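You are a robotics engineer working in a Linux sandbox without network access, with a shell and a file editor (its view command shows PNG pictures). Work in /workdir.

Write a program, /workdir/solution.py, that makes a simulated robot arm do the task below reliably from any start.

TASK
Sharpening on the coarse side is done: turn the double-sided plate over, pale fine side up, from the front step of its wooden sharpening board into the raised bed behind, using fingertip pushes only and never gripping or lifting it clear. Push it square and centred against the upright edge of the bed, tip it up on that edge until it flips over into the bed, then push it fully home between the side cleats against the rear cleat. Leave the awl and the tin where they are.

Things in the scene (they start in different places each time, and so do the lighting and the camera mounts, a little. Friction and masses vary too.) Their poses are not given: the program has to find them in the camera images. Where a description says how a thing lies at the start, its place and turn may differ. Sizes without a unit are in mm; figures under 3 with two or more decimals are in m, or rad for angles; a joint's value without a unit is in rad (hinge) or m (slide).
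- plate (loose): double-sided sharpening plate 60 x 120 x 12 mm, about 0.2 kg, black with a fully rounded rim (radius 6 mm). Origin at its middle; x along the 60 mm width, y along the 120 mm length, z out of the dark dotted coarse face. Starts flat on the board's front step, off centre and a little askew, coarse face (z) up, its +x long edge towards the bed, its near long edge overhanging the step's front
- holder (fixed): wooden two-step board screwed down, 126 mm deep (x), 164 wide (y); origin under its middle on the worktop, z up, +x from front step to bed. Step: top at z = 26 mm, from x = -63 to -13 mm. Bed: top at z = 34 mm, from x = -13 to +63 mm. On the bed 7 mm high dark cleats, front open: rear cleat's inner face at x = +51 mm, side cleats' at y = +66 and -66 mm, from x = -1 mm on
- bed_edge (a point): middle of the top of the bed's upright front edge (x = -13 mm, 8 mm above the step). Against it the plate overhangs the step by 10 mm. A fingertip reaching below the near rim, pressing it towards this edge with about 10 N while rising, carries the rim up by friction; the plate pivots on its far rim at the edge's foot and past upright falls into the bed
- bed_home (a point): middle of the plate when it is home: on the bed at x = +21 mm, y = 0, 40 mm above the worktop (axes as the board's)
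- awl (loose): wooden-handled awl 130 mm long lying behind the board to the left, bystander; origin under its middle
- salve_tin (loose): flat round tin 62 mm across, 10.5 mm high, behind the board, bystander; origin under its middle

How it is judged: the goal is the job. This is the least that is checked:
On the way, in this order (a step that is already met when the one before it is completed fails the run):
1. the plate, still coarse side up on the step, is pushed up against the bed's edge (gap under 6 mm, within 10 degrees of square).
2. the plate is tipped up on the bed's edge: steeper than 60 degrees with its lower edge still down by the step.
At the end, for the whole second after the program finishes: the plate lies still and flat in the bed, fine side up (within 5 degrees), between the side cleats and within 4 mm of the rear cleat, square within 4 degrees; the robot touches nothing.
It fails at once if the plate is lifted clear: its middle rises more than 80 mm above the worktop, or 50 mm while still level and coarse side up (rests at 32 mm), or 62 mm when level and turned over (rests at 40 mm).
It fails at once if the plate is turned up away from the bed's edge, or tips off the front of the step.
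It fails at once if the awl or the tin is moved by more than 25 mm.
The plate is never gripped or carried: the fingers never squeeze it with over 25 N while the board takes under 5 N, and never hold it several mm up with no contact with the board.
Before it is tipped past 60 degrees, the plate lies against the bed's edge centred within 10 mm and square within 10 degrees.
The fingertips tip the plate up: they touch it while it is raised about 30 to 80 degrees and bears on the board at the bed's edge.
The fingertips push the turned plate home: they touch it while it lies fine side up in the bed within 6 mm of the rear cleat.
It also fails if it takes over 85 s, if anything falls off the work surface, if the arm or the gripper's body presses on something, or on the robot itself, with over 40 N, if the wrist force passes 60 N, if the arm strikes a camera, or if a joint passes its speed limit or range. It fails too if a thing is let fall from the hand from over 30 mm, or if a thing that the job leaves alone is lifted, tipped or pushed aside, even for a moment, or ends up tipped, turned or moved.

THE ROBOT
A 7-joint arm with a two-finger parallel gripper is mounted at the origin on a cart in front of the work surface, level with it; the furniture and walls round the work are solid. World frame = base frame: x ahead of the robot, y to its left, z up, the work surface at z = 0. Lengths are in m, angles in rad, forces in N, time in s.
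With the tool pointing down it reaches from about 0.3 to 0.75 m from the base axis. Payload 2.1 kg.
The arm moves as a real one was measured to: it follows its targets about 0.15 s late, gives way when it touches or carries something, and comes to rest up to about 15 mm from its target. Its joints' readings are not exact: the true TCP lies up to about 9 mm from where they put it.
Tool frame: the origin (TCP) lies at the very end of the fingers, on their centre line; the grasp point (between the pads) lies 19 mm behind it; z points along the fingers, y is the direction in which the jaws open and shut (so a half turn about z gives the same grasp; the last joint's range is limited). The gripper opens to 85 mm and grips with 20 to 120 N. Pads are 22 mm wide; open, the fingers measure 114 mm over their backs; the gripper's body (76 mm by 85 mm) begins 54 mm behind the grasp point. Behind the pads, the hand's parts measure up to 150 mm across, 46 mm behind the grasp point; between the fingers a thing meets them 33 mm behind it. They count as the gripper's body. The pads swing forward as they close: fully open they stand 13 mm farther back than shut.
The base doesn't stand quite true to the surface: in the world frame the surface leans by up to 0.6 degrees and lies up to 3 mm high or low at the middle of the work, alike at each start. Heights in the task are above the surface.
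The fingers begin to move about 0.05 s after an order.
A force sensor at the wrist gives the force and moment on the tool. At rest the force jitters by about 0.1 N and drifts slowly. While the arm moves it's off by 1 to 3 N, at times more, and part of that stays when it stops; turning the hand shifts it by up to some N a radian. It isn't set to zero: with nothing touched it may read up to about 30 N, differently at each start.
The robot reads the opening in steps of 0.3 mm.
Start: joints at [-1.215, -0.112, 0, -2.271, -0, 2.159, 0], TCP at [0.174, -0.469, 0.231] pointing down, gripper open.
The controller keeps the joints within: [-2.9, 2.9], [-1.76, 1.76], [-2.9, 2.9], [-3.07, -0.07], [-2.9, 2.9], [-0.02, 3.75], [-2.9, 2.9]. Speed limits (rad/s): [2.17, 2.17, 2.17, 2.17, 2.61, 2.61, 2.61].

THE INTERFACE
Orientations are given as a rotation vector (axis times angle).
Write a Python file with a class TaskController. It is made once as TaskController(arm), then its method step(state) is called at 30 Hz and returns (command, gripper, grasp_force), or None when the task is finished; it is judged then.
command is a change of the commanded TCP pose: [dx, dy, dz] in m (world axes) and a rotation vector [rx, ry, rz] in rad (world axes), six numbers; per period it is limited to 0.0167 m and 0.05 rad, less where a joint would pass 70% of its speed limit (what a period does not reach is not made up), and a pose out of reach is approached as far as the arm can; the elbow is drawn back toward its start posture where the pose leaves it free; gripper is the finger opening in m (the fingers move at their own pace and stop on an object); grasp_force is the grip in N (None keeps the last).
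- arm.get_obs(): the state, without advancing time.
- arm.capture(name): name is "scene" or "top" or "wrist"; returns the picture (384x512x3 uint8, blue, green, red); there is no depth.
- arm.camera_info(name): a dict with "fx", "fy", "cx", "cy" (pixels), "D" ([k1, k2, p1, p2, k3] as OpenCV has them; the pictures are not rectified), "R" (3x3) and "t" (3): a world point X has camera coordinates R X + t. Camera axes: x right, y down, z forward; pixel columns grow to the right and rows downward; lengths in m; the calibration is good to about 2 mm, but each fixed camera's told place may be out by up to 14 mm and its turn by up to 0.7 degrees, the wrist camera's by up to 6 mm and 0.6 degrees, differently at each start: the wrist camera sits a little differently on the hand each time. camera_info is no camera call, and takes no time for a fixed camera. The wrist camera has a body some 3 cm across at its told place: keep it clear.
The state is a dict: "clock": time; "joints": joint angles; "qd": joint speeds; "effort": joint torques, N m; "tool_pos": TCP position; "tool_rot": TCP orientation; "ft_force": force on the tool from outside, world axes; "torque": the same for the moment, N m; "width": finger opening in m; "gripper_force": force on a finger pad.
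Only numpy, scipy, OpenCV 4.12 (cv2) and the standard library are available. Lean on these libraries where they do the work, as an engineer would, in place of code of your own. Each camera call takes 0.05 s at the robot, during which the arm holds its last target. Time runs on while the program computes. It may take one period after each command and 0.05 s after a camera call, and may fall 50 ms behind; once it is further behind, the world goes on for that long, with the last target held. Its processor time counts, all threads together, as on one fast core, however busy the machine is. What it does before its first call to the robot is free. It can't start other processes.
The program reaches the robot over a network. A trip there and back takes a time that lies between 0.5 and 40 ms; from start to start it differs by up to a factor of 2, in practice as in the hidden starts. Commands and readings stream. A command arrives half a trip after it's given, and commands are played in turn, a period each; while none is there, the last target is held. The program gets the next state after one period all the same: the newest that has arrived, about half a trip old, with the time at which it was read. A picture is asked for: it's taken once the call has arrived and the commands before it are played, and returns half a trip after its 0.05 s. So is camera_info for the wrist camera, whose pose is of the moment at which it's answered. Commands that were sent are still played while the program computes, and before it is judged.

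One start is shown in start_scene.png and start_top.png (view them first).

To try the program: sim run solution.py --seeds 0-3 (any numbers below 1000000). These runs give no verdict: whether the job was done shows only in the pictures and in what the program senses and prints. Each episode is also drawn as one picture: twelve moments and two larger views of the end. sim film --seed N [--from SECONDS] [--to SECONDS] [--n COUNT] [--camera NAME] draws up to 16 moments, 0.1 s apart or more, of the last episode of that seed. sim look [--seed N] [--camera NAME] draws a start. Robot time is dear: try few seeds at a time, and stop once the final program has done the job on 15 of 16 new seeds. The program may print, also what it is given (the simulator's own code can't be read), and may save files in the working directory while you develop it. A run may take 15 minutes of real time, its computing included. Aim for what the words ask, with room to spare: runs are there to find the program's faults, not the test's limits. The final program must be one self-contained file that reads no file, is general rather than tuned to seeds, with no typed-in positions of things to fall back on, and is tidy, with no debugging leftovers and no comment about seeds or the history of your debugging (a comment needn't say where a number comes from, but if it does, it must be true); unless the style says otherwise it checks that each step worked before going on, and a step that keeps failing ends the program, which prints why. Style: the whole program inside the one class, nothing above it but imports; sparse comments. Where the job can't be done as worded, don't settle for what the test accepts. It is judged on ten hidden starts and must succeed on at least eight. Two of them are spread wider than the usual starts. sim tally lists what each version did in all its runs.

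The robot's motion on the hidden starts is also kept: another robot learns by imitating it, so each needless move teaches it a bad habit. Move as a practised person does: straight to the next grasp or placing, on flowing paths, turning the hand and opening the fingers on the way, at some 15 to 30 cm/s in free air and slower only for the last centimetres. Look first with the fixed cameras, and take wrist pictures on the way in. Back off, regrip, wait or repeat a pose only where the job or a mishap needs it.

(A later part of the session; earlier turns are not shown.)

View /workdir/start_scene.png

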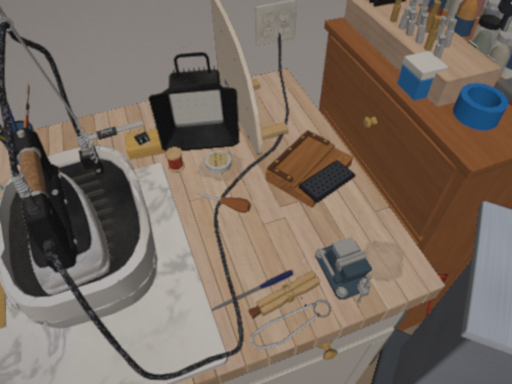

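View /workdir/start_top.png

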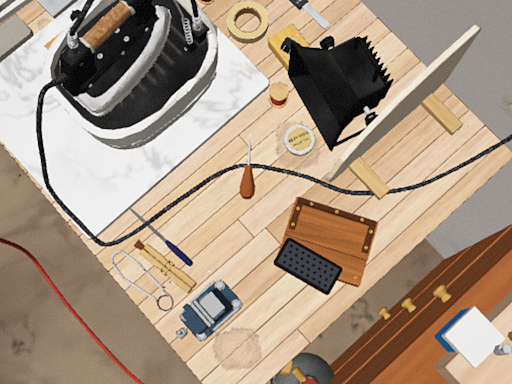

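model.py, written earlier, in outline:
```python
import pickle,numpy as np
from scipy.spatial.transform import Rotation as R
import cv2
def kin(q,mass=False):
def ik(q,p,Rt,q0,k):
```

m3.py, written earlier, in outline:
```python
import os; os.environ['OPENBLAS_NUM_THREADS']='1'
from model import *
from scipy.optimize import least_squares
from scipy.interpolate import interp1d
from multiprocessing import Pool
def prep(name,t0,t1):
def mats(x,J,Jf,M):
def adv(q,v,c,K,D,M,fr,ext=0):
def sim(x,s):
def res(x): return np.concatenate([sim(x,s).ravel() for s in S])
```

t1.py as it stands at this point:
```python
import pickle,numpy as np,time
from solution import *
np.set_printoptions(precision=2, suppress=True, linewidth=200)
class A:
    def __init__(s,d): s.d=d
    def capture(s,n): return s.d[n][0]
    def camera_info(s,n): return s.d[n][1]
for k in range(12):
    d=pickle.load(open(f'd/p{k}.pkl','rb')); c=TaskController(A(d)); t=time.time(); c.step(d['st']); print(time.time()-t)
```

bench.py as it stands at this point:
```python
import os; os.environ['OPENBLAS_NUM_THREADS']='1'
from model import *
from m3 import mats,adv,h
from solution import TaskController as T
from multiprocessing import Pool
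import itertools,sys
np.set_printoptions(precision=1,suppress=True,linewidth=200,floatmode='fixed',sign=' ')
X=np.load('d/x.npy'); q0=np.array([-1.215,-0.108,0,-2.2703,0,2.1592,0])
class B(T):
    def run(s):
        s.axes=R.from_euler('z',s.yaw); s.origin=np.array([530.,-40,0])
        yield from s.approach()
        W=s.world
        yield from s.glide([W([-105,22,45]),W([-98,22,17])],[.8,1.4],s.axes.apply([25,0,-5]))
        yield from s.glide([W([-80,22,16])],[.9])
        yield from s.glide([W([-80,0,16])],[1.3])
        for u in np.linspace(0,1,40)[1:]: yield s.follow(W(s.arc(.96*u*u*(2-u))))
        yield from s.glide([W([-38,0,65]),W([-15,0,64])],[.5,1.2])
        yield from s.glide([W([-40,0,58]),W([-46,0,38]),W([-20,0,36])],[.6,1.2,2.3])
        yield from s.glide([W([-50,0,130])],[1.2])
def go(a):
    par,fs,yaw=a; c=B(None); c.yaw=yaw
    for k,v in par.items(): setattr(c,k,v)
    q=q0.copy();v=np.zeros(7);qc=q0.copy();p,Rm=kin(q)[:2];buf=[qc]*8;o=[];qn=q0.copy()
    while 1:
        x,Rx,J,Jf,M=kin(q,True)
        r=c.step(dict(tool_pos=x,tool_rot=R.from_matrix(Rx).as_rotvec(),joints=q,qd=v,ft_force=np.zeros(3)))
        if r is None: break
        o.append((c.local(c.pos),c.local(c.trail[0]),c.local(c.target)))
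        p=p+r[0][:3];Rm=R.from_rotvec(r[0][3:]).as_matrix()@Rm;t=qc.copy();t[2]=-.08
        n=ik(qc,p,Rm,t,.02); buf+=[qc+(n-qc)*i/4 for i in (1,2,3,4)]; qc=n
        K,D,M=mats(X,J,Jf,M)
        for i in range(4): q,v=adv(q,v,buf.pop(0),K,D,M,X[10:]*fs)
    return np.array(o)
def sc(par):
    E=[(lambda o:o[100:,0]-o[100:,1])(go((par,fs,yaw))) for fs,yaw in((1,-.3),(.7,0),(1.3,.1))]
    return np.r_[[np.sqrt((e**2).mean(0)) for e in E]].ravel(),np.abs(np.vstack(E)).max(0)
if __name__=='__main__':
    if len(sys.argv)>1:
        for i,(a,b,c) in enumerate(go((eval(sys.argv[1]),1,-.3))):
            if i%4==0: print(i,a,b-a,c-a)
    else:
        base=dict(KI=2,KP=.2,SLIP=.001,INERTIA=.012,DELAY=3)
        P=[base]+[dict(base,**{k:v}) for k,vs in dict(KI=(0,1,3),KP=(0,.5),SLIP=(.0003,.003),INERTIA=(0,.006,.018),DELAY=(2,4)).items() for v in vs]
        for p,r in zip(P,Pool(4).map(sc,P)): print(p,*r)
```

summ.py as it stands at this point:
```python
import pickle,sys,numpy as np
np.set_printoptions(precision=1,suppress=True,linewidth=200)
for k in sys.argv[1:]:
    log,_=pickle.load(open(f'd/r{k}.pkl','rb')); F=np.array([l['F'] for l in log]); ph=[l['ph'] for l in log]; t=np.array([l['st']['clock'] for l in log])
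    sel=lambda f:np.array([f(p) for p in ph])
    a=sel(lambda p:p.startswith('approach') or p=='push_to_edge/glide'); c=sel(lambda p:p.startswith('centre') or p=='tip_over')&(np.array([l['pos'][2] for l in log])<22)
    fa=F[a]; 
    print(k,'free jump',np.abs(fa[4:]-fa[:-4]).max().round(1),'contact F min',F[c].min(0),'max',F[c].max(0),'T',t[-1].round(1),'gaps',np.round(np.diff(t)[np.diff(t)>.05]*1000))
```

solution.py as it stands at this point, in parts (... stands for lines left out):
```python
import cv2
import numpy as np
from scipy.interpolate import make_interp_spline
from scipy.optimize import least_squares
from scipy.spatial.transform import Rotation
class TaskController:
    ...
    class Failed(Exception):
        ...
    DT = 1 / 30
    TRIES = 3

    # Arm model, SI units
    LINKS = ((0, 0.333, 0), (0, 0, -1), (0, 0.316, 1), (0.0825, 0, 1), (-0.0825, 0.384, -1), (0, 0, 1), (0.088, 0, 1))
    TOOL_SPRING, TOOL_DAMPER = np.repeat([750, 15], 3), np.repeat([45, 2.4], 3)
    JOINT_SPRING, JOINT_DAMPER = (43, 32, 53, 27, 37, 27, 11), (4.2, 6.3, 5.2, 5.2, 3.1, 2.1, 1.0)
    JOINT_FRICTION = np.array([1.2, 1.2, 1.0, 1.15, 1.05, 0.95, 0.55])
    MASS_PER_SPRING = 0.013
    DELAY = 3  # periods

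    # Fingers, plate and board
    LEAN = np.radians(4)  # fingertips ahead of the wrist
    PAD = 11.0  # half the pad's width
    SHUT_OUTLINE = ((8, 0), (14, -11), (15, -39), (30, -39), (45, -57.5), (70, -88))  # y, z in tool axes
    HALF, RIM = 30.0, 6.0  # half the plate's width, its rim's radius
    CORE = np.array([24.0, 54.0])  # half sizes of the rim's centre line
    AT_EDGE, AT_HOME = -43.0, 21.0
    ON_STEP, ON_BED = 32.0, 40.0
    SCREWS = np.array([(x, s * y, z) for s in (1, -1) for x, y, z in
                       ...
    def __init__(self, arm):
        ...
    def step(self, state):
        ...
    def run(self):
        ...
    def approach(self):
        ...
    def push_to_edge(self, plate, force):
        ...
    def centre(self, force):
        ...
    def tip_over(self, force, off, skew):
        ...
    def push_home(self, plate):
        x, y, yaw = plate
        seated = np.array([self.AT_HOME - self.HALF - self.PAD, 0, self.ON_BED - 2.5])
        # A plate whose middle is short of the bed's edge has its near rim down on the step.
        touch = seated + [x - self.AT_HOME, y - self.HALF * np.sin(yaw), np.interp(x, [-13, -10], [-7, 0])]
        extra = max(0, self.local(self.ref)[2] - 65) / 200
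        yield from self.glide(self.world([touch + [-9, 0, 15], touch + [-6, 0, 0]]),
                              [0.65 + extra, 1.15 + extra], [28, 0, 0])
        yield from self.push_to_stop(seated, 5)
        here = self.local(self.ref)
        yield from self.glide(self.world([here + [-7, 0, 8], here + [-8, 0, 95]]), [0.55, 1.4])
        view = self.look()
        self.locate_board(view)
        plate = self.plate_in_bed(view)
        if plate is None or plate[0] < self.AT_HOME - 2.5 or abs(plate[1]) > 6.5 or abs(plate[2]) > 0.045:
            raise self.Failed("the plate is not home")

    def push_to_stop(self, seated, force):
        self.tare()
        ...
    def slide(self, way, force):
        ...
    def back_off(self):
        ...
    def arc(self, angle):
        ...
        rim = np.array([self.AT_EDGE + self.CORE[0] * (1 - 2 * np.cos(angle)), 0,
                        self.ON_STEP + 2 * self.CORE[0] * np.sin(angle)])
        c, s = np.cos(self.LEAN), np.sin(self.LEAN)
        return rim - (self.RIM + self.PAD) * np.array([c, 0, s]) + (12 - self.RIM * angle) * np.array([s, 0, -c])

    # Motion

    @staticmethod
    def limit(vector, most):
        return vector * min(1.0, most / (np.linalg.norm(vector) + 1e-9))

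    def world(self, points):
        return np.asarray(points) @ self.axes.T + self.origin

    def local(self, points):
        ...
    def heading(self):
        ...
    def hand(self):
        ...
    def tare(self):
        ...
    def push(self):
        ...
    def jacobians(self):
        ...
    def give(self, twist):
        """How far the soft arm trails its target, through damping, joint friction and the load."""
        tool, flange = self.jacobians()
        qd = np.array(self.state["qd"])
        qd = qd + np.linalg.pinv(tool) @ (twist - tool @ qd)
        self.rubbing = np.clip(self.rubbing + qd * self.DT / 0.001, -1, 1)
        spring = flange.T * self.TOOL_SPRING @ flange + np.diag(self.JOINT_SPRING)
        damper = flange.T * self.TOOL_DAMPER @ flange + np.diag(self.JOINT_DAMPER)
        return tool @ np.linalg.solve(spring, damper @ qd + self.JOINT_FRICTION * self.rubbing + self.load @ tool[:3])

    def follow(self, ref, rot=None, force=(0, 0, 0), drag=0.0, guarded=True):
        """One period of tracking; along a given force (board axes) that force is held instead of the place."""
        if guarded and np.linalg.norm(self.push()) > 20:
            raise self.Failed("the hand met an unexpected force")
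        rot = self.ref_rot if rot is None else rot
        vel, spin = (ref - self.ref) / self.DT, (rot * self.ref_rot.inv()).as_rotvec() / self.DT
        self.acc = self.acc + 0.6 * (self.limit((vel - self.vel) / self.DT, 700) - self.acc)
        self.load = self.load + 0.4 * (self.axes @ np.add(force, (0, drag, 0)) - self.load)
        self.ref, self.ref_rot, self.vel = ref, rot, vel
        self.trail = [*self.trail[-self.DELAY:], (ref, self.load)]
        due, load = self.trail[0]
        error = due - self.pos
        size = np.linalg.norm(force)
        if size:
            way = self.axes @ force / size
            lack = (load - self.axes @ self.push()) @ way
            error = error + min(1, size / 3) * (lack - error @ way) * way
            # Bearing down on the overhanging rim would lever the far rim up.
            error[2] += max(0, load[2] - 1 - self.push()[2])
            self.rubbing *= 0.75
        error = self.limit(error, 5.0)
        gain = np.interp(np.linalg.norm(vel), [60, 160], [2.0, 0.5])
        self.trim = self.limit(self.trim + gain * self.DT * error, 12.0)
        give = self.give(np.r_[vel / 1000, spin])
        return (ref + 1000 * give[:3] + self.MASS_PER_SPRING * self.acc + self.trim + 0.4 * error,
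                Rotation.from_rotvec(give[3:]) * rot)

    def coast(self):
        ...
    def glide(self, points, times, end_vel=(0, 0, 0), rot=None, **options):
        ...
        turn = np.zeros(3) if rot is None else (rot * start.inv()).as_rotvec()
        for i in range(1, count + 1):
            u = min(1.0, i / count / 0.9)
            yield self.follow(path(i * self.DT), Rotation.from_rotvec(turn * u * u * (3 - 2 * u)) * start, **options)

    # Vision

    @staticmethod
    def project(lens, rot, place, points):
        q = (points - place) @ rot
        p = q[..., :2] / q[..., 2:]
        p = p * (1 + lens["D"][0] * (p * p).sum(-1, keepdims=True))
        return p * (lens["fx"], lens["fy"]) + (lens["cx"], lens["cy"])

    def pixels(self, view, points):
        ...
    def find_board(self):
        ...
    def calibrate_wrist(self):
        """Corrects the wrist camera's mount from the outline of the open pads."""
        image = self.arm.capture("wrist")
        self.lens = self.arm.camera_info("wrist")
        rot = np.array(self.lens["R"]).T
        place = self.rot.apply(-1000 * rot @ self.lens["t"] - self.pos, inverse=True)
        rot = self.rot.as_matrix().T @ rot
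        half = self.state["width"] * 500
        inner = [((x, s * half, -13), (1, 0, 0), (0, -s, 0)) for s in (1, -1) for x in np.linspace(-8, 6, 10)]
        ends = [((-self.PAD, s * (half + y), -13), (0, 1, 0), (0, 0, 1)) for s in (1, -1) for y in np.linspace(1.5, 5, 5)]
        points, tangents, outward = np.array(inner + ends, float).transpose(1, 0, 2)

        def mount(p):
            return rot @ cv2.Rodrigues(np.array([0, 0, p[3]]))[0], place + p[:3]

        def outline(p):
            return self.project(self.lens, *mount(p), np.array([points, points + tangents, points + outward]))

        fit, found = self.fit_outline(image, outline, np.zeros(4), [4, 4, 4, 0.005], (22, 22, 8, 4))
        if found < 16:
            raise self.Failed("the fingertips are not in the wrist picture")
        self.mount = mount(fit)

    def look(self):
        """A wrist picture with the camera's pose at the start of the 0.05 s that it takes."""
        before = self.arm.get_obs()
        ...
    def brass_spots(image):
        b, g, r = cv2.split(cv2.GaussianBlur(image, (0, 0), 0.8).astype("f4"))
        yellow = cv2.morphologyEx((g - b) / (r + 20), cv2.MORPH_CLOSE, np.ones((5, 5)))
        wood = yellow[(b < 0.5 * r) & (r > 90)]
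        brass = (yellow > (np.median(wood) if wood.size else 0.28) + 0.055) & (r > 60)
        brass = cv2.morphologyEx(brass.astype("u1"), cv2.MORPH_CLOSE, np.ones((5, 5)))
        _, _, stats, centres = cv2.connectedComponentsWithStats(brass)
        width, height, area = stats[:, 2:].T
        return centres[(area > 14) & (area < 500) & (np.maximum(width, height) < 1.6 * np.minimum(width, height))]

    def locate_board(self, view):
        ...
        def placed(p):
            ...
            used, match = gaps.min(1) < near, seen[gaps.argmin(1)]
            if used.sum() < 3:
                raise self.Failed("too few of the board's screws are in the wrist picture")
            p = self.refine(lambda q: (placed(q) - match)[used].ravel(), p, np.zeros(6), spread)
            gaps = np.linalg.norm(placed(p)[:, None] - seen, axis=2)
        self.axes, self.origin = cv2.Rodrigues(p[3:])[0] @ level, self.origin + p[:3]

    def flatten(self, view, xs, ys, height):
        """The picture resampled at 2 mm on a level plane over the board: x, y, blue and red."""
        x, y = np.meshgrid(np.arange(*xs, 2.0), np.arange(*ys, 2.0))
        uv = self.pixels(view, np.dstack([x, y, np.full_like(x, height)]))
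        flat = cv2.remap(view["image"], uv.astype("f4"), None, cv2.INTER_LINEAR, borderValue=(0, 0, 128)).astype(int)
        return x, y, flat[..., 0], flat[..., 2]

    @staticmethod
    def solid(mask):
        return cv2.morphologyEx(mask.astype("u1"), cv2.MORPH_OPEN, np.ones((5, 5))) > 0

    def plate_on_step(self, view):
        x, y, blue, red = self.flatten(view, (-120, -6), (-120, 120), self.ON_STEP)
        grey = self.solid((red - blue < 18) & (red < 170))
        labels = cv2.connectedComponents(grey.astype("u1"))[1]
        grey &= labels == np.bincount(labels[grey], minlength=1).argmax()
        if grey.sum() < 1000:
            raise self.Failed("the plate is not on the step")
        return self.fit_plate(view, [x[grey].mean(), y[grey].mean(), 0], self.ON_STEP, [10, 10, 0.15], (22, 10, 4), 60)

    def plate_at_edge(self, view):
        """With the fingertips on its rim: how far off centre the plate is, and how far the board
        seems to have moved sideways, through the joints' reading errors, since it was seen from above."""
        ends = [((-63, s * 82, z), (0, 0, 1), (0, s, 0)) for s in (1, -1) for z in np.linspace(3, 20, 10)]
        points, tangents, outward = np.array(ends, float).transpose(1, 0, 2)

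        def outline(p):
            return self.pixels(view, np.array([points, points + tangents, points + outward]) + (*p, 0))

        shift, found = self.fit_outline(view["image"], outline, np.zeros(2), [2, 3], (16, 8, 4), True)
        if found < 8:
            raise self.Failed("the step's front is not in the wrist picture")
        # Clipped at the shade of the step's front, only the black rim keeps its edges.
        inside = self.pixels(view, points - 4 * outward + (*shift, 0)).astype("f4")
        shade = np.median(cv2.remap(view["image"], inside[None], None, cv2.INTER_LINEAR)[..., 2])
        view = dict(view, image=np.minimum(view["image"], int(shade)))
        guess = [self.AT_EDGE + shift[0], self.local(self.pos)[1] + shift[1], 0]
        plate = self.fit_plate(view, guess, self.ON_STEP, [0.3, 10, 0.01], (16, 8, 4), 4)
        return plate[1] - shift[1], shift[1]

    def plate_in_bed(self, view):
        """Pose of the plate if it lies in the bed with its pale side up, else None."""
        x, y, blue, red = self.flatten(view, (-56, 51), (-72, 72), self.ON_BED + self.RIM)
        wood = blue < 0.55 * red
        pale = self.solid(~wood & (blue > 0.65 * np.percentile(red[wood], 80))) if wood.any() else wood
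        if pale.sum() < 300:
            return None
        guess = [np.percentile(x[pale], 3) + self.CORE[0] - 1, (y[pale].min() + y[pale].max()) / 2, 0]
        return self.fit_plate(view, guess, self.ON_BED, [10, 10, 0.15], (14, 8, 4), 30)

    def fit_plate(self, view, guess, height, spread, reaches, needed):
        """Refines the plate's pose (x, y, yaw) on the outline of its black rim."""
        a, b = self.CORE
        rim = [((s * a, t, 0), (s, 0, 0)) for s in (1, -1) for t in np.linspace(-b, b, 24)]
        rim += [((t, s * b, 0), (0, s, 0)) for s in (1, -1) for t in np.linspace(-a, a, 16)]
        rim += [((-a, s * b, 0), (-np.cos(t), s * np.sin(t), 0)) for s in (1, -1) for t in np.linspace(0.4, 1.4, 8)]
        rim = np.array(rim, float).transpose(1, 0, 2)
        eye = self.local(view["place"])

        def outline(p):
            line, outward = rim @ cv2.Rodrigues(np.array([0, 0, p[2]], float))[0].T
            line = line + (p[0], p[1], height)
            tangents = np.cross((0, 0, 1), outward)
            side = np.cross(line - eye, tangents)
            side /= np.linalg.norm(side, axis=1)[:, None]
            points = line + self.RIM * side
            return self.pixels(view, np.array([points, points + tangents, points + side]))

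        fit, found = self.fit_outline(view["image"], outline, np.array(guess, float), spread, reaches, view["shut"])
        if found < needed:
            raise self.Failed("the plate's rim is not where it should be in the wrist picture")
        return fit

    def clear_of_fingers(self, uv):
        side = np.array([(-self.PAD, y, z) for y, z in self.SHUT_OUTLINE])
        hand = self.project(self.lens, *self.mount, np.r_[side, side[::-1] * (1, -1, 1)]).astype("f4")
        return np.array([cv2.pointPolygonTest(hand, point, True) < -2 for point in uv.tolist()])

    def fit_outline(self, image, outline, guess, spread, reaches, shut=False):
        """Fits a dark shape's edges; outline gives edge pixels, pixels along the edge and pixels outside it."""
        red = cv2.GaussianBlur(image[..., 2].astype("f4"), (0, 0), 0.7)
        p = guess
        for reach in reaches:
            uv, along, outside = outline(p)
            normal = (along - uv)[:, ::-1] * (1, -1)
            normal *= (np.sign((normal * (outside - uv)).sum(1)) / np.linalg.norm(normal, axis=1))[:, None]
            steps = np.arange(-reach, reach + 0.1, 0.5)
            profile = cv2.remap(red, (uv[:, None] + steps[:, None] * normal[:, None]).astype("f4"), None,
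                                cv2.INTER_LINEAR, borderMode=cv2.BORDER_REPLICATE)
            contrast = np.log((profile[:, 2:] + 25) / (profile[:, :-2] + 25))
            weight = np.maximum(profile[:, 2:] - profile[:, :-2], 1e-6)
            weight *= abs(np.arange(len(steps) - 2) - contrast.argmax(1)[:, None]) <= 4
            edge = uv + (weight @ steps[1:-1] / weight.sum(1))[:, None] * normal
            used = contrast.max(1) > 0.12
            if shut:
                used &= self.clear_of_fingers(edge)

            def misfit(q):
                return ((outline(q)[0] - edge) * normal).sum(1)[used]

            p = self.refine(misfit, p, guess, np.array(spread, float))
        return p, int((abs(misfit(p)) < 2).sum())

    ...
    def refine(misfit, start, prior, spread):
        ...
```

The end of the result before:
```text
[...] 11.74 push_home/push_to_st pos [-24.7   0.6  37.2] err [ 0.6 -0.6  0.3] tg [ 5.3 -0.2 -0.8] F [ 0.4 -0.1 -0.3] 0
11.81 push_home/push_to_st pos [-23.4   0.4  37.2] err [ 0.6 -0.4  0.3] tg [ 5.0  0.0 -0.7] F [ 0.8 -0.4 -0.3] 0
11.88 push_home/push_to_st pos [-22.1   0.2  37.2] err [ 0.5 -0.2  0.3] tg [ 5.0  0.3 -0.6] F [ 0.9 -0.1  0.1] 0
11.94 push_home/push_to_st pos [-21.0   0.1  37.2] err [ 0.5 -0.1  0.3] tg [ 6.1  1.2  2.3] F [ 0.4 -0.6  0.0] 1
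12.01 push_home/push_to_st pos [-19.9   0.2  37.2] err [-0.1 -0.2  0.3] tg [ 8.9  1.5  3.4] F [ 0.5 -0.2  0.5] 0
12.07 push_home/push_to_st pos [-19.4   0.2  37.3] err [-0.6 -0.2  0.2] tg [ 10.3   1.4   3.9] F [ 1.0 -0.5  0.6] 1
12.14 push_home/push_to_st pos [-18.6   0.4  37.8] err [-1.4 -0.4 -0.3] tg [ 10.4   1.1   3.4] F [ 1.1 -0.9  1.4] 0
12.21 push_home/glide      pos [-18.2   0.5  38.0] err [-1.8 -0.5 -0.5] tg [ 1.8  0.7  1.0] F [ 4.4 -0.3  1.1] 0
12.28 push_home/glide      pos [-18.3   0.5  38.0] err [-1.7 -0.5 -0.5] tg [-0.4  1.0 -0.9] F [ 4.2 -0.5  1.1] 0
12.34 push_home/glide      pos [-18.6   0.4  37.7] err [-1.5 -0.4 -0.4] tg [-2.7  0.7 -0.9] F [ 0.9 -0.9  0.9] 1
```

```bash
cd /workdir; cat > bench.py <<'E'
import os; os.environ['OPENBLAS_NUM_THREADS']='1'
from model import *
from m3 import mats,adv,h
from multiprocessing import Pool
import sys
np.set_printoptions(precision=2,suppress=True,linewidth=200,floatmode='fixed',sign=' ')
X=np.load('d/x.npy'); q0=np.array([-1.215,-0.108,0,-2.2703,0,2.1592,0])
def run(s):
    s.axes=R.from_euler('z',s.yaw).as_matrix(); s.origin=np.array(s.o,float)
    yield from s.approach()
    W=s.world
    yield from s.glide(W([[-110,22,43],[-102,22,19]]),[1.05,1.6],[30,0,0])
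    yield from s.glide([W([-83,22,19])],[.75])
    yield from s.glide([W([-83,0,19])],[1.2])
    for u in np.linspace(0,1,38)[1:]: yield s.follow(W(s.arc(.96*u*u*(2-u))+[0,-2*u,0]))
    yield from s.glide([W([-15,-4,64])],[1.2])
    yield from s.glide(W([[-55,0,52],[-52,0,37.5]]),[.65,1.15],[28,0,0])
    yield from s.glide([W([-20,0,37.5])],[1.15],[15,0,0])
    yield from s.glide(W([[-27,0,45],[-28,0,130]]),[.55,1.4])
def go(reps,fs,yaw,o):
    src=open('solution.py').read()
    for a,b in reps: assert a in src,a; src=src.replace(a,b)
    ns={}; exec(src,ns); T=ns['TaskController']; T.run=run; c=T(None); c.yaw=yaw; c.o=o; c.nul=np.zeros(7)
    q=q0.copy();v=np.zeros(7);qc=q0.copy();p,Rm=kin(q)[:2];buf=[qc]*9;o=[]
    while 1:
        x,Rx,J,Jf,M=kin(q,True)
        r=c.step(dict(tool_pos=x,tool_rot=R.from_matrix(Rx).as_rotvec(),joints=q,qd=v,ft_force=np.zeros(3)))
        if r is None: break
        o.append(c.local(c.pos)-c.local(c.trail[0][0]))
        p=p+r[0][:3];Rm=R.from_rotvec(r[0][3:]).as_matrix()@Rm;t=qc.copy();t[2]=-.08
        n=ik(qc,p,Rm,t,.02); buf+=[qc+(n-qc)*i/4 for i in (1,2,3,4)]; qc=n
        K,D,M=mats(X,J,Jf,M)
        for i in range(4): q,v=adv(q,v,buf.pop(0),K,D,M,X[10:]*fs)
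    return np.array(o)
def sc(reps):
    E=np.vstack([go(reps,*a)[120:] for a in((1,-.3,(560,-57,0)),(.8,0,(530,-90,0)),(1.15,.1,(520,20,0)),(.9,-.25,(510,-40,0)))])
    return np.sqrt((E**2).mean(0)),np.abs(E).max(0),np.sqrt((np.diff(E,axis=0)**2).mean(0))*30
nul='qd = qd + np.linalg.pinv(tool) @ (twist - tool @ qd)'
lp=[(nul,'self.nul += 0.1*(qd-self.nul); qd = self.nul + np.linalg.pinv(tool) @ (twist - tool @ self.nul)')]
no=[(nul,'qd = np.linalg.pinv(tool) @ twist')]
kp=lambda k:[('0.4 * error',f'{k} * error')]
sl=lambda k:[('self.DT / 0.001',f'self.DT / {k}')]
fr=lambda k:[('[1.2, 1.2, 1.0, 1.15, 1.05, 0.95, 0.55]',f'[1.2*{k}, 1.2, 1.0*{k}, 1.15, 1.05*{k}, 0.95, 0.55*{k}]')]
ki=lambda k:[('[2.0, 0.5]',f'[{k}, 0.5]')]
if __name__=='__main__':
    P=['[]','lp','no','kp(.1)','sl(.003)','fr(.6)','lp+kp(.2)','lp+sl(.003)','lp+fr(.7)','no+fr(.7)','lp+ki(1)','lp+fr(.7)+sl(.003)']
    for p,r in zip(P,Pool(4).map(sc,[eval(p) for p in P])): print('%-22s'%p,*r)
E
time python3 bench.py
```

```text
[]                     [ 0.70  0.59  0.90] [ 3.13  2.57  3.35] [ 5.86  3.95  6.45]
lp                     [ 0.71  0.64  0.91] [ 3.13  2.65  3.35] [ 5.83  4.25  6.52]
no                     [ 0.73  1.20  0.94] [ 3.12  5.02  3.39] [ 5.99  7.50  6.55]
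kp(.1)                 [ 0.77  0.68  0.97] [ 3.52  2.78  3.58] [ 6.30  3.84  6.03]
sl(.003)               [ 0.90  0.56  1.11] [ 3.41  2.10  3.98] [ 7.63  3.35  8.18]
fr(.6)                 [ 0.70  0.57  0.90] [ 3.13  2.08  3.35] [ 5.89  3.29  6.43]
lp+kp(.2)              [ 0.74  0.69  0.94] [ 3.37  2.80  3.47] [ 6.01  4.09  6.25]
lp+sl(.003)            [ 0.90  0.58  1.11] [ 3.42  2.55  3.98] [ 7.59  3.90  8.24]
lp+fr(.7)              [ 0.70  0.58  0.90] [ 3.13  2.20  3.35] [ 5.82  3.54  6.47]
no+fr(.7)              [ 0.71  0.88  0.93] [ 3.11  3.45  3.37] [ 5.97  5.57  6.51]
lp+ki(1)               [ 0.70  0.64  0.84] [ 3.22  2.43  3.19] [ 5.65  3.86  5.92]
lp+fr(.7)+sl(.003)     [ 0.90  0.56  1.11] [ 3.45  2.50  3.97] [ 7.60  3.45  8.20]

real	0m32.083s
user	2m1.006s
sys	0m0.256s
```

```bash
cd /workdir; sed -i 's/    JOINT_FRICTION = np.array(\[1.2, 1.2, 1.0, 1.15, 1.05, 0.95, 0.55\])/    JOINT_FRICTION = np.array([0.8, 1.2, 0.65, 1.15, 0.7, 0.95, 0.4])  # the share that is compensated/' solution.py; grep -n JOINT_FRICTION solution.py
cat solution.py hook.py > fault.py; cat >> fault.py <<'E'
_H=TaskController
class TaskController(_H):
    n=m=0
    def tip_over(s,force,off,skew):
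        s.n+=1
        if s.n==1:
            yield from s.glide([s.ref-s.axes[:,0]*6],[.5]); s.trim=s.trim*0
            yield from s.glide([s.ref+[0,0,35]],[.8])
            yield from s.glide([s.world([-15,0,64])],[1.2])
            v=s.look(); s.locate_board(v); print('in bed?',s.plate_in_bed(v)); raise s.Failed('injected miss')
        return (yield from super().tip_over(force,off,skew))
    def push_to_stop(s,seated,f):
        if seated[2]>30:
            s.m+=1
            if s.m==1: seated=seated-[12,0,0]
        yield from super().push_to_stop(seated,f)
E
sim run fault.py --seeds 11
```

```text
21:    JOINT_FRICTION = np.array([0.8, 1.2, 0.65, 1.15, 0.7, 0.95, 0.4])  # the share that is compensated
229:        return tool @ np.linalg.solve(spring, damper @ qd + self.JOINT_FRICTION * self.rubbing + self.load @ tool[:3])
seed 11: ran (27.24 s)
  peaks (forces smoothed over 0.04 s; joint_speed as a share of its limit): {'wrist_N': 9.3, 'joint_speed': 0.26}
  printed:
     0.0 fit [-6.95  3.21  0.04 -0.39] 29 
     board moved [23.79 10.54  1.13] [531.87   6.77   1.22] [  0.02  -0.2  -17.79]
     3.3 fit [-57.04  25.16 -10.77] 96 [-110.93   -3.95  192.03]
     stop [ 1.31 -0.24 -0.76] [3.84 0.1  0.91]
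     5.9 fit [1.39 1.73] 12 [-81.81  30.53  18.09]
     5.9 fit [-43.55  33.51  -1.21] 16 [-81.81  30.53  18.09]
     7.5 fit [0.34 1.79] 20 [-82.41  -1.43  18.81]
     7.5 fit [-44.33   1.7   -0.58] 19 [-82.41  -1.43  18.81]
     board moved [-0.12 -1.16 -1.61] [531.43   5.7   -0.4 ] [  0.37  -0.78 -17.54]
    in bed? None
    Try 1: injected miss
     board moved [ 1.18 -0.4   1.65] [532.42   4.96   1.27] [  0.02  -0.48 -17.81]
     12.3 fit [-42.58  -0.06   0.02] 96 [-57.4   -1.3  198.81]
     stop [-0.34  0.17 -1.05] [ 5.84 -0.08  1.26]
     14.5 fit [-0.75  3.52] 20 [-83.46   0.09  17.79]
     14.5 fit [-45.44   3.19  -0.74] 15 [-83.46   0.09  17.79]
     board moved [-1.42  0.32 -1.7 ] [531.18   5.71  -0.45] [  0.31  -0.7  -17.55]
     17.0 fit [-6.08  0.15  0.01] 71 [-12.94  -1.84  65.99]
    Try 2: the fingertips missed the plate's rim
     board moved [ 1.8  -0.29  1.23] [532.79   4.88   0.81] [  0.18  -0.76 -17.7 ]
     21.8 fit [13.66  1.35  0.52] 79 [-56.95  -0.41 199.68]
     stop [ 0.02  0.91 -0.5 ] [ 3.2  -0.61 -0.51]
     board moved [-0.91 -0.02 -0.7 ] [531.93   5.14   0.09] [  0.3   -0.78 -17.62]
     25.9 fit [21.44  1.38  0.06] 71 [-27.15  -0.57 132.71]
    LOG 15
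seed 11 drawn, picture: /workdir/pics/film_29_11.png
1 run
```

```bash
cd /workdir; cat > t9.py <<'E'
import pickle,numpy as np,cv2,sys
exec(open('solution.py').read())
np.set_printoptions(precision=2, suppress=True, linewidth=200)
c=TaskController(None)
for k in range(4,16):
  log,views=pickle.load(open(f'd/r{k}.pkl','rb')); o=[]
  for i,v in enumerate(views):
    c.lens=v['lens'];c.mount=v['mount'];c.axes=v['axes'];c.origin=v['origin']
    if v['place'][2]<175: continue
    c.locate_board(v)
    x,y,b,r=c.flatten(v,(-56,51),(-72,72),46); wood=b<.55*r; ref=np.percentile(r[wood],80)
    o.append('%.2f(n%d)'%(np.percentile(b[~wood],80)/ref, c.solid(~wood&(b>.8*ref)).sum()))
    if i==0:
        x,y,b,r=c.flatten(v,(-120,-6),(-120,120),32); g=c.solid((r-b<18)&(r<170)); o.append('[plate r %d r-b %d..%d | worktop r %d r-b %d]'%(np.percentile(r[g],90),*np.percentile((r-b)[g],[10,90]),np.percentile(r[x<-105],10),np.percentile((r-b)[x<-105],10)))
  print(k,*o)
E
python3 t9.py
```

```text
4 0.45(n0) [plate r 92 r-b -9..6 | worktop r 136 r-b 44] 1.10(n842) 1.08(n445)
5 0.47(n0) [plate r 87 r-b -6..11 | worktop r 217 r-b 48] 1.29(n822) 0.98(n400)
6 0.56(n0) [plate r 112 r-b -9..-1 | worktop r 73 r-b 26] 1.52(n767) 0.54(n354)
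7 0.57(n0) [plate r 107 r-b -12..-2 | worktop r 141 r-b 46] 1.23(n868) 1.23(n478)
8 0.50(n0) [plate r 81 r-b -4..0 | worktop r 119 r-b -12] 1.29(n902) 1.29(n694)
9 0.59(n0) [plate r 107 r-b -12..-1 | worktop r 70 r-b 43] 1.60(n969) 1.52(n672)
10 0.36(n0) [plate r 66 r-b -4..0 | worktop r 171 r-b 63] 0.94(n869) 0.93(n650)
11 0.76(n0) [plate r 127 r-b -7..10 | worktop r 123 r-b 41] 1.54(n828) 1.45(n686)
12 0.59(n0) [plate r 107 r-b -12..-1 | worktop r 70 r-b 43] 1.59(n912) 1.52(n659)
13 0.36(n0) [plate r 66 r-b -4..0 | worktop r 171 r-b 63] 0.93(n869) 0.93(n658)
14 0.38(n0) [plate r 57 r-b -10..-2 | worktop r 154 r-b 52] 1.07(n903) 1.07(n673)
15 0.39(n0) [plate r 62 r-b -8..-1 | worktop r 210 r-b 55] 0.39(n0) 0.39(n0) 1.12(n910) 1.12(n862) 1.12(n762)
```

```bash
cd /workdir; python3 - <<'E'
s=open('solution.py').read()
def rep(a,b):
    global s
    assert s.count(a)==1,a
    s=s.replace(a,b)
def between(a,b,new):
    global s
    i=s.index(a); j=s.index(b,i); s=s[:i]+new+s[j:]
between('    def clear_of_fingers','    def fit_outline(','''    def clear_of_fingers(self, view, uv):
        mask = self.unhidden if view["shut"] else np.ones_like(self.unhidden)
        return cv2.remap(mask, uv[None].reshape(1, -1, 2).astype("f4"), None, cv2.INTER_NEAREST).reshape(uv.shape[:-1]) > 0

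'''.replace("uv[None].reshape","uv.reshape"))
rep('''        fit, found = self.fit_outline(image, outline, np.zeros(4), [4, 4, 4, 0.005], (22, 22, 8, 4))
''','''        self.unhidden = np.ones(image.shape[:2], "u1")
        view = {"image": image, "shut": False}
        fit, found = self.fit_outline(view, outline, np.zeros(4), [4, 4, 4, 0.005], (22, 22, 8, 4))
''')
rep('''        self.mount = mount(fit)
''','''        self.mount = mount(fit)
        side = np.array([(-self.PAD, y, z) for y, z in self.SHUT_OUTLINE])
        fingers = self.project(self.lens, *self.mount, np.r_[side, side[::-1] * (1, -1, 1)])
        self.unhidden = cv2.erode(cv2.fillPoly(self.unhidden, [fingers.round().astype("i4")], 0), np.ones((3, 3)))
''')
rep('''        fit, found = self.fit_outline(view["image"], outline, np.array(guess, float), spread, reaches, view["shut"])''','''        fit, found = self.fit_outline(view, outline, np.array(guess, float), spread, reaches)''')
rep('self.fit_outline(view["image"], outline, np.zeros(2), [2, 3], (16, 8, 4), True)','self.fit_outline(view, outline, np.zeros(2), [2, 3], (16, 8, 4))')
rep('def fit_outline(self, image, outline, guess, spread, reaches, shut=False):','def fit_outline(self, view, outline, guess, spread, reaches):')
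rep('cv2.GaussianBlur(image[..., 2].astype("f4"), (0, 0), 0.7)','cv2.GaussianBlur(view["image"][..., 2].astype("f4"), (0, 0), 0.7)')
rep('''            used = contrast.max(1) > 0.12
            if shut:
                used &= self.clear_of_fingers(edge)
''','''            used = (contrast.max(1) > 0.12) & self.clear_of_fingers(view, edge)
''')
between('    def flatten(','    @staticmethod\n    def solid','''    def flatten(self, view, xs, ys, height):
        """The picture resampled at 2 mm on a level plane over the board: x, y, blue, red and what is in sight."""
        x, y = np.meshgrid(np.arange(*xs, 2.0), np.arange(*ys, 2.0))
        uv = self.pixels(view, np.dstack([x, y, np.full_like(x, height)]))
        flat = cv2.remap(view["image"], uv.astype("f4"), None, cv2.INTER_LINEAR).astype(int)
        return x, y, flat[..., 0], flat[..., 2], self.clear_of_fingers(view, uv)

''')
rep("x, y, blue, red = self.flatten(view, (-120","x, y, blue, red, seen = self.flatten(view, (-120")
rep("self.solid((red - blue < 18) & (red < 170))","self.solid(seen & (red - blue < 6 + 0.13 * red) & (red < 190))")
between('        x, y, blue, red = self.flatten(view, (-56','    def fit_plate(','''        x, y, blue, red, seen = self.flatten(view, (-56, 51), (-72, 72), self.ON_BED + self.RIM)
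        wood = seen & (blue < 0.55 * red)
        pale = self.solid(seen & ~wood & (blue > 0.6 * np.percentile(red[wood], 80))) if wood.any() else wood
        if (pale & (x > -13)).sum() < 120:
            return None
        guess = [np.percentile(x[pale], 3) + self.CORE[0] - 1, (y[pale].min() + y[pale].max()) / 2, 0]
        plate = self.fit_plate(view, guess, self.ON_BED, [10, 10, 0.15], (14, 8, 4), 30)
        face = red[seen & (abs(x - plate[0]) < 17) & (abs(y - plate[1]) < 48)]
        if np.percentile(face, 7) < 0.75 * np.median(face):
            raise self.Failed("the plate lies in the bed with its dotted side up")
        return plate

''')
rep('''            raise self.Failed("the plate is not home")
''','''            raise self.Failed("the plate is not home")
        print(f"Plate home, fine side up: {self.AT_HOME - plate[0]:.1f} mm from the rear cleat, "
              f"{plate[1]:.1f} mm off centre, {np.degrees(plate[2]):.1f} degrees off square")
''')
open('solution.py','w').write(s)
E
cat > t10.py <<'E'
import pickle,numpy as np,cv2,sys
exec(open('solution.py').read())
np.set_printoptions(precision=2, suppress=True, linewidth=200)
c=TaskController(None)
for k in range(4,16):
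  log,views=pickle.load(open(f'd/r{k}.pkl','rb')); o=[]
  for i,v in enumerate(views):
    c.lens=v['lens'];c.mount=v['mount'];c.axes=v['axes'];c.origin=v['origin']; c.pos=[l for l in log if l['st']['clock']==v['t']][0]['wp'] if i else 0
    side = np.array([(-c.PAD, y, z) for y, z in c.SHUT_OUTLINE]); f = c.project(c.lens, *c.mount, np.r_[side, side[::-1] * (1, -1, 1)])
    c.unhidden = cv2.erode(cv2.fillPoly(np.ones((384,512),'u1'), [f.round().astype("i4")], 0), np.ones((3, 3)))
    if v['place'][2]<175: o.append(np.array(c.plate_at_edge(v))); continue
    c.locate_board(v); p=c.plate_in_bed(v); h=46
    if p is None: p=c.plate_on_step(v); h=38; o.append('step')
    x,y,b,r,s=c.flatten(v,(-90,51),(-90,90),h); face=r[s & (abs(x - p[0]) < 17) & (abs(y - p[1]) < 48)]
    o+=[p[:2],'%.2f'%(np.percentile(face,7)/np.median(face))]
  print(k,*o)
E
python3 t10.py; python3 t1.py | tail -1; awk 'length>120' solution.py; sed -n 1,175p solution.py
```

```text
4 step [-57.26  -3.88] 0.62 [0.45 3.78] [-4.91  3.53] 0.99 [21.32  3.22] 1.00
5 step [-54.97  -6.18] 0.65 [-2.81  2.06] [-5.69  1.95] 1.00 [21.13  4.59] 1.00
6 step [-57.64  -6.76] 0.59 [-1.31  2.75] [-5.71  2.1 ] 1.00 [21.35  2.85] 1.00
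7 step [-52.97   7.94] 0.66 [12.21  3.17] [-0.75  3.11] [-4.55  2.01] 0.99 [21.38  2.5 ] 1.00
8 step [-53.35  -6.25] 0.63 [-2.46  3.58] [-6.41  0.11] 0.99 [21.34  0.46] 1.00
9 step [-56.32  22.11] 0.62 [23.16  3.86] [-0.5  3.7] [-6.04  0.16] 1.00 [21.23  0.86] 1.00
10 step [-55.23 -21.53] 0.59 [-20.47   4.3 ] [-0.04  4.63] [-5.57 -0.51] 0.98 [21.5   1.38] 0.99
11 step [-54.38  24.74] 0.78 [25.14  3.88] [1.05 4.09] [-5.16 -1.03] 1.00 [21.13 -0.1 ] 1.00
12 step [-56.32  22.11] 0.62 [23.17  3.81] [-0.15  3.79] [-5.8  -0.19] 1.00 [21.25  0.47] 1.00
13 step [-55.23 -21.53] 0.59 [-20.57   4.24] [0.3  4.76] [-4.9  -0.21] 0.98 [21.56  1.43] 0.99
14 step [-53.63  24.72] 0.57 [27.02  5.17] [-0.06  5.11] [-4.57 -0.29] 0.99 [21.44  3.56] 0.99
15 step [-57.04  25.16] 0.59 [31.78  1.73] [-0.1   1.79] step [-42.72   0.03] 0.46 step [-42.56  -0.06] 0.53 [-0.34  3.52] [-6.08  0.15] 0.99 [13.66  1.35] 1.00 [21.43  1.37] 1.00
0.1339423656463623
        yield from self.glide(self.world([touch + [-15, 0, 24], touch + [-7, 0, 0]]), [1.05, 1.6], [30, 0, 0], self.hand())
        ends = [((-self.PAD, s * (half + y), -13), (0, 1, 0), (0, 0, 1)) for s in (1, -1) for y in np.linspace(1.5, 5, 5)]
        return {"image": image, "rot": rot @ self.mount[0], "place": pos + rot @ self.mount[1], "shut": not self.opening}
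import cv2
import numpy as np
from scipy.interpolate import make_interp_spline
from scipy.optimize import least_squares
from scipy.spatial.transform import Rotation


class TaskController:
    """Turns the sharpening plate over with shut fingertips. Lengths are in mm unless noted."""

    class Failed(Exception):
        pass

    DT = 1 / 30
    TRIES = 3

    # Arm model, SI units
    LINKS = ((0, 0.333, 0), (0, 0, -1), (0, 0.316, 1), (0.0825, 0, 1), (-0.0825, 0.384, -1), (0, 0, 1), (0.088, 0, 1))
    TOOL_SPRING, TOOL_DAMPER = np.repeat([750, 15], 3), np.repeat([45, 2.4], 3)
    JOINT_SPRING, JOINT_DAMPER = (43, 32, 53, 27, 37, 27, 11), (4.2, 6.3, 5.2, 5.2, 3.1, 2.1, 1.0)
    JOINT_FRICTION = np.array([0.8, 1.2, 0.65, 1.15, 0.7, 0.95, 0.4])  # the share that is compensated
    MASS_PER_SPRING = 0.013
    DELAY = 3  # periods

    # Fingers, plate and board
    LEAN = np.radians(4)  # fingertips ahead of the wrist
    PAD = 11.0  # half the pad's width
    SHUT_OUTLINE = ((8, 0), (14, -11), (15, -39), (30, -39), (45, -57.5), (70, -88))  # y, z in tool axes
    HALF, RIM = 30.0, 6.0  # half the plate's width, its rim's radius
    CORE = np.array([24.0, 54.0])  # half sizes of the rim's centre line
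    AT_EDGE, AT_HOME = -43.0, 21.0
    ON_STEP, ON_BED = 32.0, 40.0
    SCREWS = np.array([(x, s * y, z) for s in (1, -1) for x, y, z in
                       ((-50, 70, 26.3), (8, 72, 41.3), (40, 72, 41.3), (57, 50, 41.3))] + [(57, 0, 41.3)])

    def __init__(self, arm):
        self.arm = arm
        self.job = self.run()
        self.target = None
        self.opening = 0.085
        self.vel, self.acc, self.trim, self.load = np.zeros((4, 3))
        self.rubbing = np.zeros(7)
        self.trail, self.forces = [], []

    def step(self, state):
        self.state = state
        self.pos = np.array(state["tool_pos"]) * 1000
        self.rot = Rotation.from_rotvec(state["tool_rot"])
        self.forces = [*self.forces[-3:], state["ft_force"]]
        if self.target is None:
            self.target = self.ref = self.pos
            self.target_rot = self.ref_rot = self.rot
            self.tare()
        try:
            pos, rot = next(self.job)
        except StopIteration:
            return None
        except self.Failed as why:
            print("Stopped:", why)
            return None
        move = self.limit(pos - self.target, 15.0)
        turn = self.limit((rot * self.target_rot.inv()).as_rotvec(), 0.045)
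        self.target = self.target + move
        self.target_rot = Rotation.from_rotvec(turn) * self.target_rot
        return np.r_[move / 1000, turn], self.opening, 20.0

    # The job

    def run(self):
        self.find_board()
        self.calibrate_wrist()
        yield from self.approach()
        for attempt in range(self.TRIES):
            try:
                view = self.look()
                yield self.coast()
                self.locate_board(view)
                yield self.coast()
                plate = self.plate_in_bed(view)
                if plate is None:
                    force = 6 + 2 * attempt
                    yield from self.push_to_edge(self.plate_on_step(view), force)
                    off, skew = yield from self.centre(force)
                    plate = yield from self.tip_over(force, off, skew)
                yield from self.push_home(plate)
                return
            except self.Failed as why:
                print(f"Try {attempt + 1}: {why}")
                yield from self.back_off()
        raise self.Failed(f"the job failed {self.TRIES} times")

    def approach(self):
        """Arcs over the things on the side cabinet and comes down in front of the board."""
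        start, end = self.ref, self.world([-88, 0, 200])
        time = 0.95 + np.linalg.norm(end - start) / 280
        vias = [start + (end - start) * (share, share, 0) + (0, 0, rise) for share, rise in ((0.3, 38), (0.88, 36))]
        yield from self.glide([*vias, end], np.array([0.37, 0.75, 1]) * time, [0, 0, -100], self.hand())

    def push_to_edge(self, plate, force):
        x, y, yaw = plate
        seated = self.arc(0) + [0, y - self.HALF * np.sin(yaw), 0]
        touch = seated + [x - self.AT_EDGE + self.HALF * (1 - np.cos(yaw)), 0, 0]
        self.opening = 0.0
        yield from self.glide(self.world([touch + [-15, 0, 24], touch + [-7, 0, 0]]), [1.05, 1.6], [30, 0, 0], self.hand())
        yield from self.push_to_stop(seated, force)

    def centre(self, force):
        """Slides the plate along the bed's edge by the pads' friction until it is seen to be centred."""
        for slides in range(self.TRIES + 1):
            off, skew = self.plate_at_edge(self.look())
            if abs(off) < 2.5:
                return off, skew
            if slides < self.TRIES:
                yield from self.slide(-off, force + slides)
        raise self.Failed(f"the plate stays {off:.0f} mm off centre")

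    def tip_over(self, force, off, skew):
        """Carries the near rim up its arc, pressing towards the pivot, then nudges it past upright."""
        # The skew belongs to the low pose and fades as the hand rises.
        start = self.local(self.ref)[1]
        y = self.local(self.pos)[1] - off
        for u in np.linspace(0, 1, 38)[1:]:
            degrees = 55 * u * u * (2 - u)
            angle = np.radians(degrees)
            inward = np.array([np.cos(angle), 0, -np.sin(angle)])
            place = self.arc(angle) + [0, np.interp(u, [0, 0.4, 1], [start, y, y - 0.4 * skew]), 0]
            yield self.follow(self.world(place), force=np.interp(degrees, [12, 45], [force, 0]) * inward)
        yield from self.glide([self.world([-15, y - 0.7 * skew, 64])], [1.2])
        view = self.look()
        self.locate_board(view)
        plate = self.plate_in_bed(view)
        if plate is None:
            raise self.Failed("the plate did not flip into the bed")
        return plate

    def push_home(self, plate):
        x, y, yaw = plate
        seated = np.array([self.AT_HOME - self.HALF - self.PAD, 0, self.ON_BED - 2.5])
        # A plate whose middle is short of the bed's edge has its near rim down on the step.
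        touch = seated + [x - self.AT_HOME, y - self.HALF * np.sin(yaw), np.interp(x, [-13, -10], [-7, 0])]
        extra = max(0, self.local(self.ref)[2] - 65) / 200
        yield from self.glide(self.world([touch + [-9, 0, 15], touch + [-6, 0, 0]]),
                              [0.65 + extra, 1.15 + extra], [28, 0, 0])
        yield from self.push_to_stop(seated, 5)
        here = self.local(self.ref)
        yield from self.glide(self.world([here + [-7, 0, 8], here + [-8, 0, 95]]), [0.55, 1.4])
        view = self.look()
        self.locate_board(view)
        plate = self.plate_in_bed(view)
        if plate is None or plate[0] < self.AT_HOME - 2.5 or abs(plate[1]) > 6.5 or abs(plate[2]) > 0.045:
            raise self.Failed("the plate is not home")
        print(f"Plate home, fine side up: {self.AT_HOME - plate[0]:.1f} mm from the rear cleat, "
              f"{plate[1]:.1f} mm off centre, {np.degrees(plate[2]):.1f} degrees off square")

    def push_to_stop(self, seated, force):
        self.tare()
        yield from self.glide([self.world(seated)], [0.15 + (seated[0] - self.local(self.ref)[0]) / 33], [15, 0, 0])
        for _ in range(60):
            yield self.follow(self.ref, force=(force, 0, 0))
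            beyond = self.local(self.pos)[0] - seated[0]
            if beyond > 7:
                raise self.Failed("the fingertips missed the plate's rim")
            if self.push()[0] > 0.6 * force and beyond > -3.5:
                return
        raise self.Failed("the plate did not reach its stop")

    def slide(self, way, force):
        sideways = self.axes[:, 1]
        goal = self.ref + (way + (self.pos - self.ref) @ sideways) * sideways
        yield from self.glide([goal], [0.5 + abs(way) / 35], force=(force, 0, 0), drag=0.35 * force * np.sign(way))
        for _ in range(self.DELAY):
            yield self.follow(goal, force=(force, 0, 0))

    def back_off(self):
        self.ref, self.trail = self.pos, []
```

```bash
cd /workdir; python3 - <<'E'
s=open('solution.py').read()
def rep(a,b):
    global s
    assert s.count(a)==1,a
    s=s.replace(a,b)
rep("< 0.75 * np.median(face)","< 0.85 * np.median(face)")
rep("0), np.ones((3, 3)))","0), np.ones((5, 5)))")
rep('''        plate = self.fit_plate(view, guess, self.ON_STEP, [0.3, 10, 0.01], (16, 8, 4), 4)''','''        # The fingers may hide both corners of a plate that has kept its place on them; a slip uncovers one.
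        plate = self.fit_plate(view, guess, self.ON_STEP, [0.3, 0.2, 0.002], (16, 8, 4), 0)''')
rep('''how far off centre the plate is, and how far the board
        seems to have moved sideways, through the joints' reading errors, since it was seen from above."""''','''how far off centre the plate is, and the skew,
        how far to the side the board appears from where it was seen from above."""''')
rep("  # the share that is compensated","  # as far as it is compensated")
rep('''        yield from self.glide(self.world([touch + [-15, 0, 24], touch + [-7, 0, 0]]), [1.05, 1.6], [30, 0, 0], self.hand())
''','''        way_down = self.world([touch + [-15, 0, 24], touch + [-7, 0, 0]])
        yield from self.glide(way_down, [1.05, 1.6], [30, 0, 0], self.hand())
''')
rep('''(0, 0, 1)) for s in (1, -1) for y in np.linspace(1.5, 5, 5)]''','''(0, 0, 1))
                for s in (1, -1) for y in np.linspace(1.5, 5, 5)]''')
rep('''pos + rot @ self.mount[1], "shut"''','''pos + rot @ self.mount[1],
                "shut"''')
open('solution.py','w').write(s)
t=open('t10.py').read().replace('np.ones((3, 3))','np.ones((5, 5))').replace("o.append(np.array(c.plate_at_edge(v))); continue","""
        p=c.pos; o.append('edge')
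        for d in (0,-4,4): c.pos=p+c.axes[:,1]*d; o.append('%.1f'%c.plate_at_edge(v)[0])
        continue""")
open('t10.py','w').write(t)
E
python3 t10.py | cut -c1-110
```

```text
4 step [-57.26  -3.88] 0.62 edge 0.7 0.5 0.6 [-4.91  3.52] 0.99 [21.32  3.2 ] 1.00
5 step [-54.97  -6.18] 0.65 edge -1.7 -2.6 -1.4 [-5.69  1.95] 1.00 [21.13  4.59] 1.00
6 step [-57.64  -6.76] 0.59 edge -0.4 -4.3 0.1 [-5.71  2.1 ] 1.00 [21.35  2.87] 1.00
7 step [-52.97   7.94] 0.66 edge 12.1 12.0 12.2 edge -0.7 -0.8 -0.7 [-4.55  2.02] 0.99 [21.38  2.5 ] 1.00
8 step [-53.35  -6.25] 0.63 edge -2.6 -2.8 -2.6 [-6.41  0.11] 0.99 [21.33  0.45] 1.00
9 step [-56.32  22.11] 0.62 edge 22.9 22.1 23.1 edge -0.8 -0.9 -0.7 [-6.04  0.16] 1.00 [21.23  0.86] 1.00
10 step [-55.23 -21.53] 0.59 edge -21.2 -21.8 -21.2 edge -0.3 -0.6 -0.2 [-5.57 -0.51] 0.98 [21.5   1.38] 0.99
11 step [-54.38  24.74] 0.78 edge 25.1 25.2 25.3 edge 1.1 1.1 1.2 [-5.17 -1.04] 1.00 [21.13 -0.1 ] 1.00
12 step [-56.32  22.11] 0.62 edge 22.9 22.1 22.7 edge -0.5 -0.6 -0.4 [-5.8  -0.19] 1.00 [21.26  0.46] 1.00
13 step [-55.23 -21.53] 0.59 edge -21.2 -22.1 -21.1 edge 0.1 -0.1 0.1 [-4.9  -0.24] 0.98 [21.56  1.44] 0.99
14 step [-53.63  24.72] 0.57 edge 26.7 26.7 27.0 edge -0.1 -0.1 0.1 [-4.57 -0.29] 0.99 [21.44  3.58] 0.99
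15 step [-57.04  25.16] 0.59 edge 31.7 31.7 31.8 edge -0.2 -0.2 -0.1 step [-42.72   0.03] 0.46 step [-42.56  -
```

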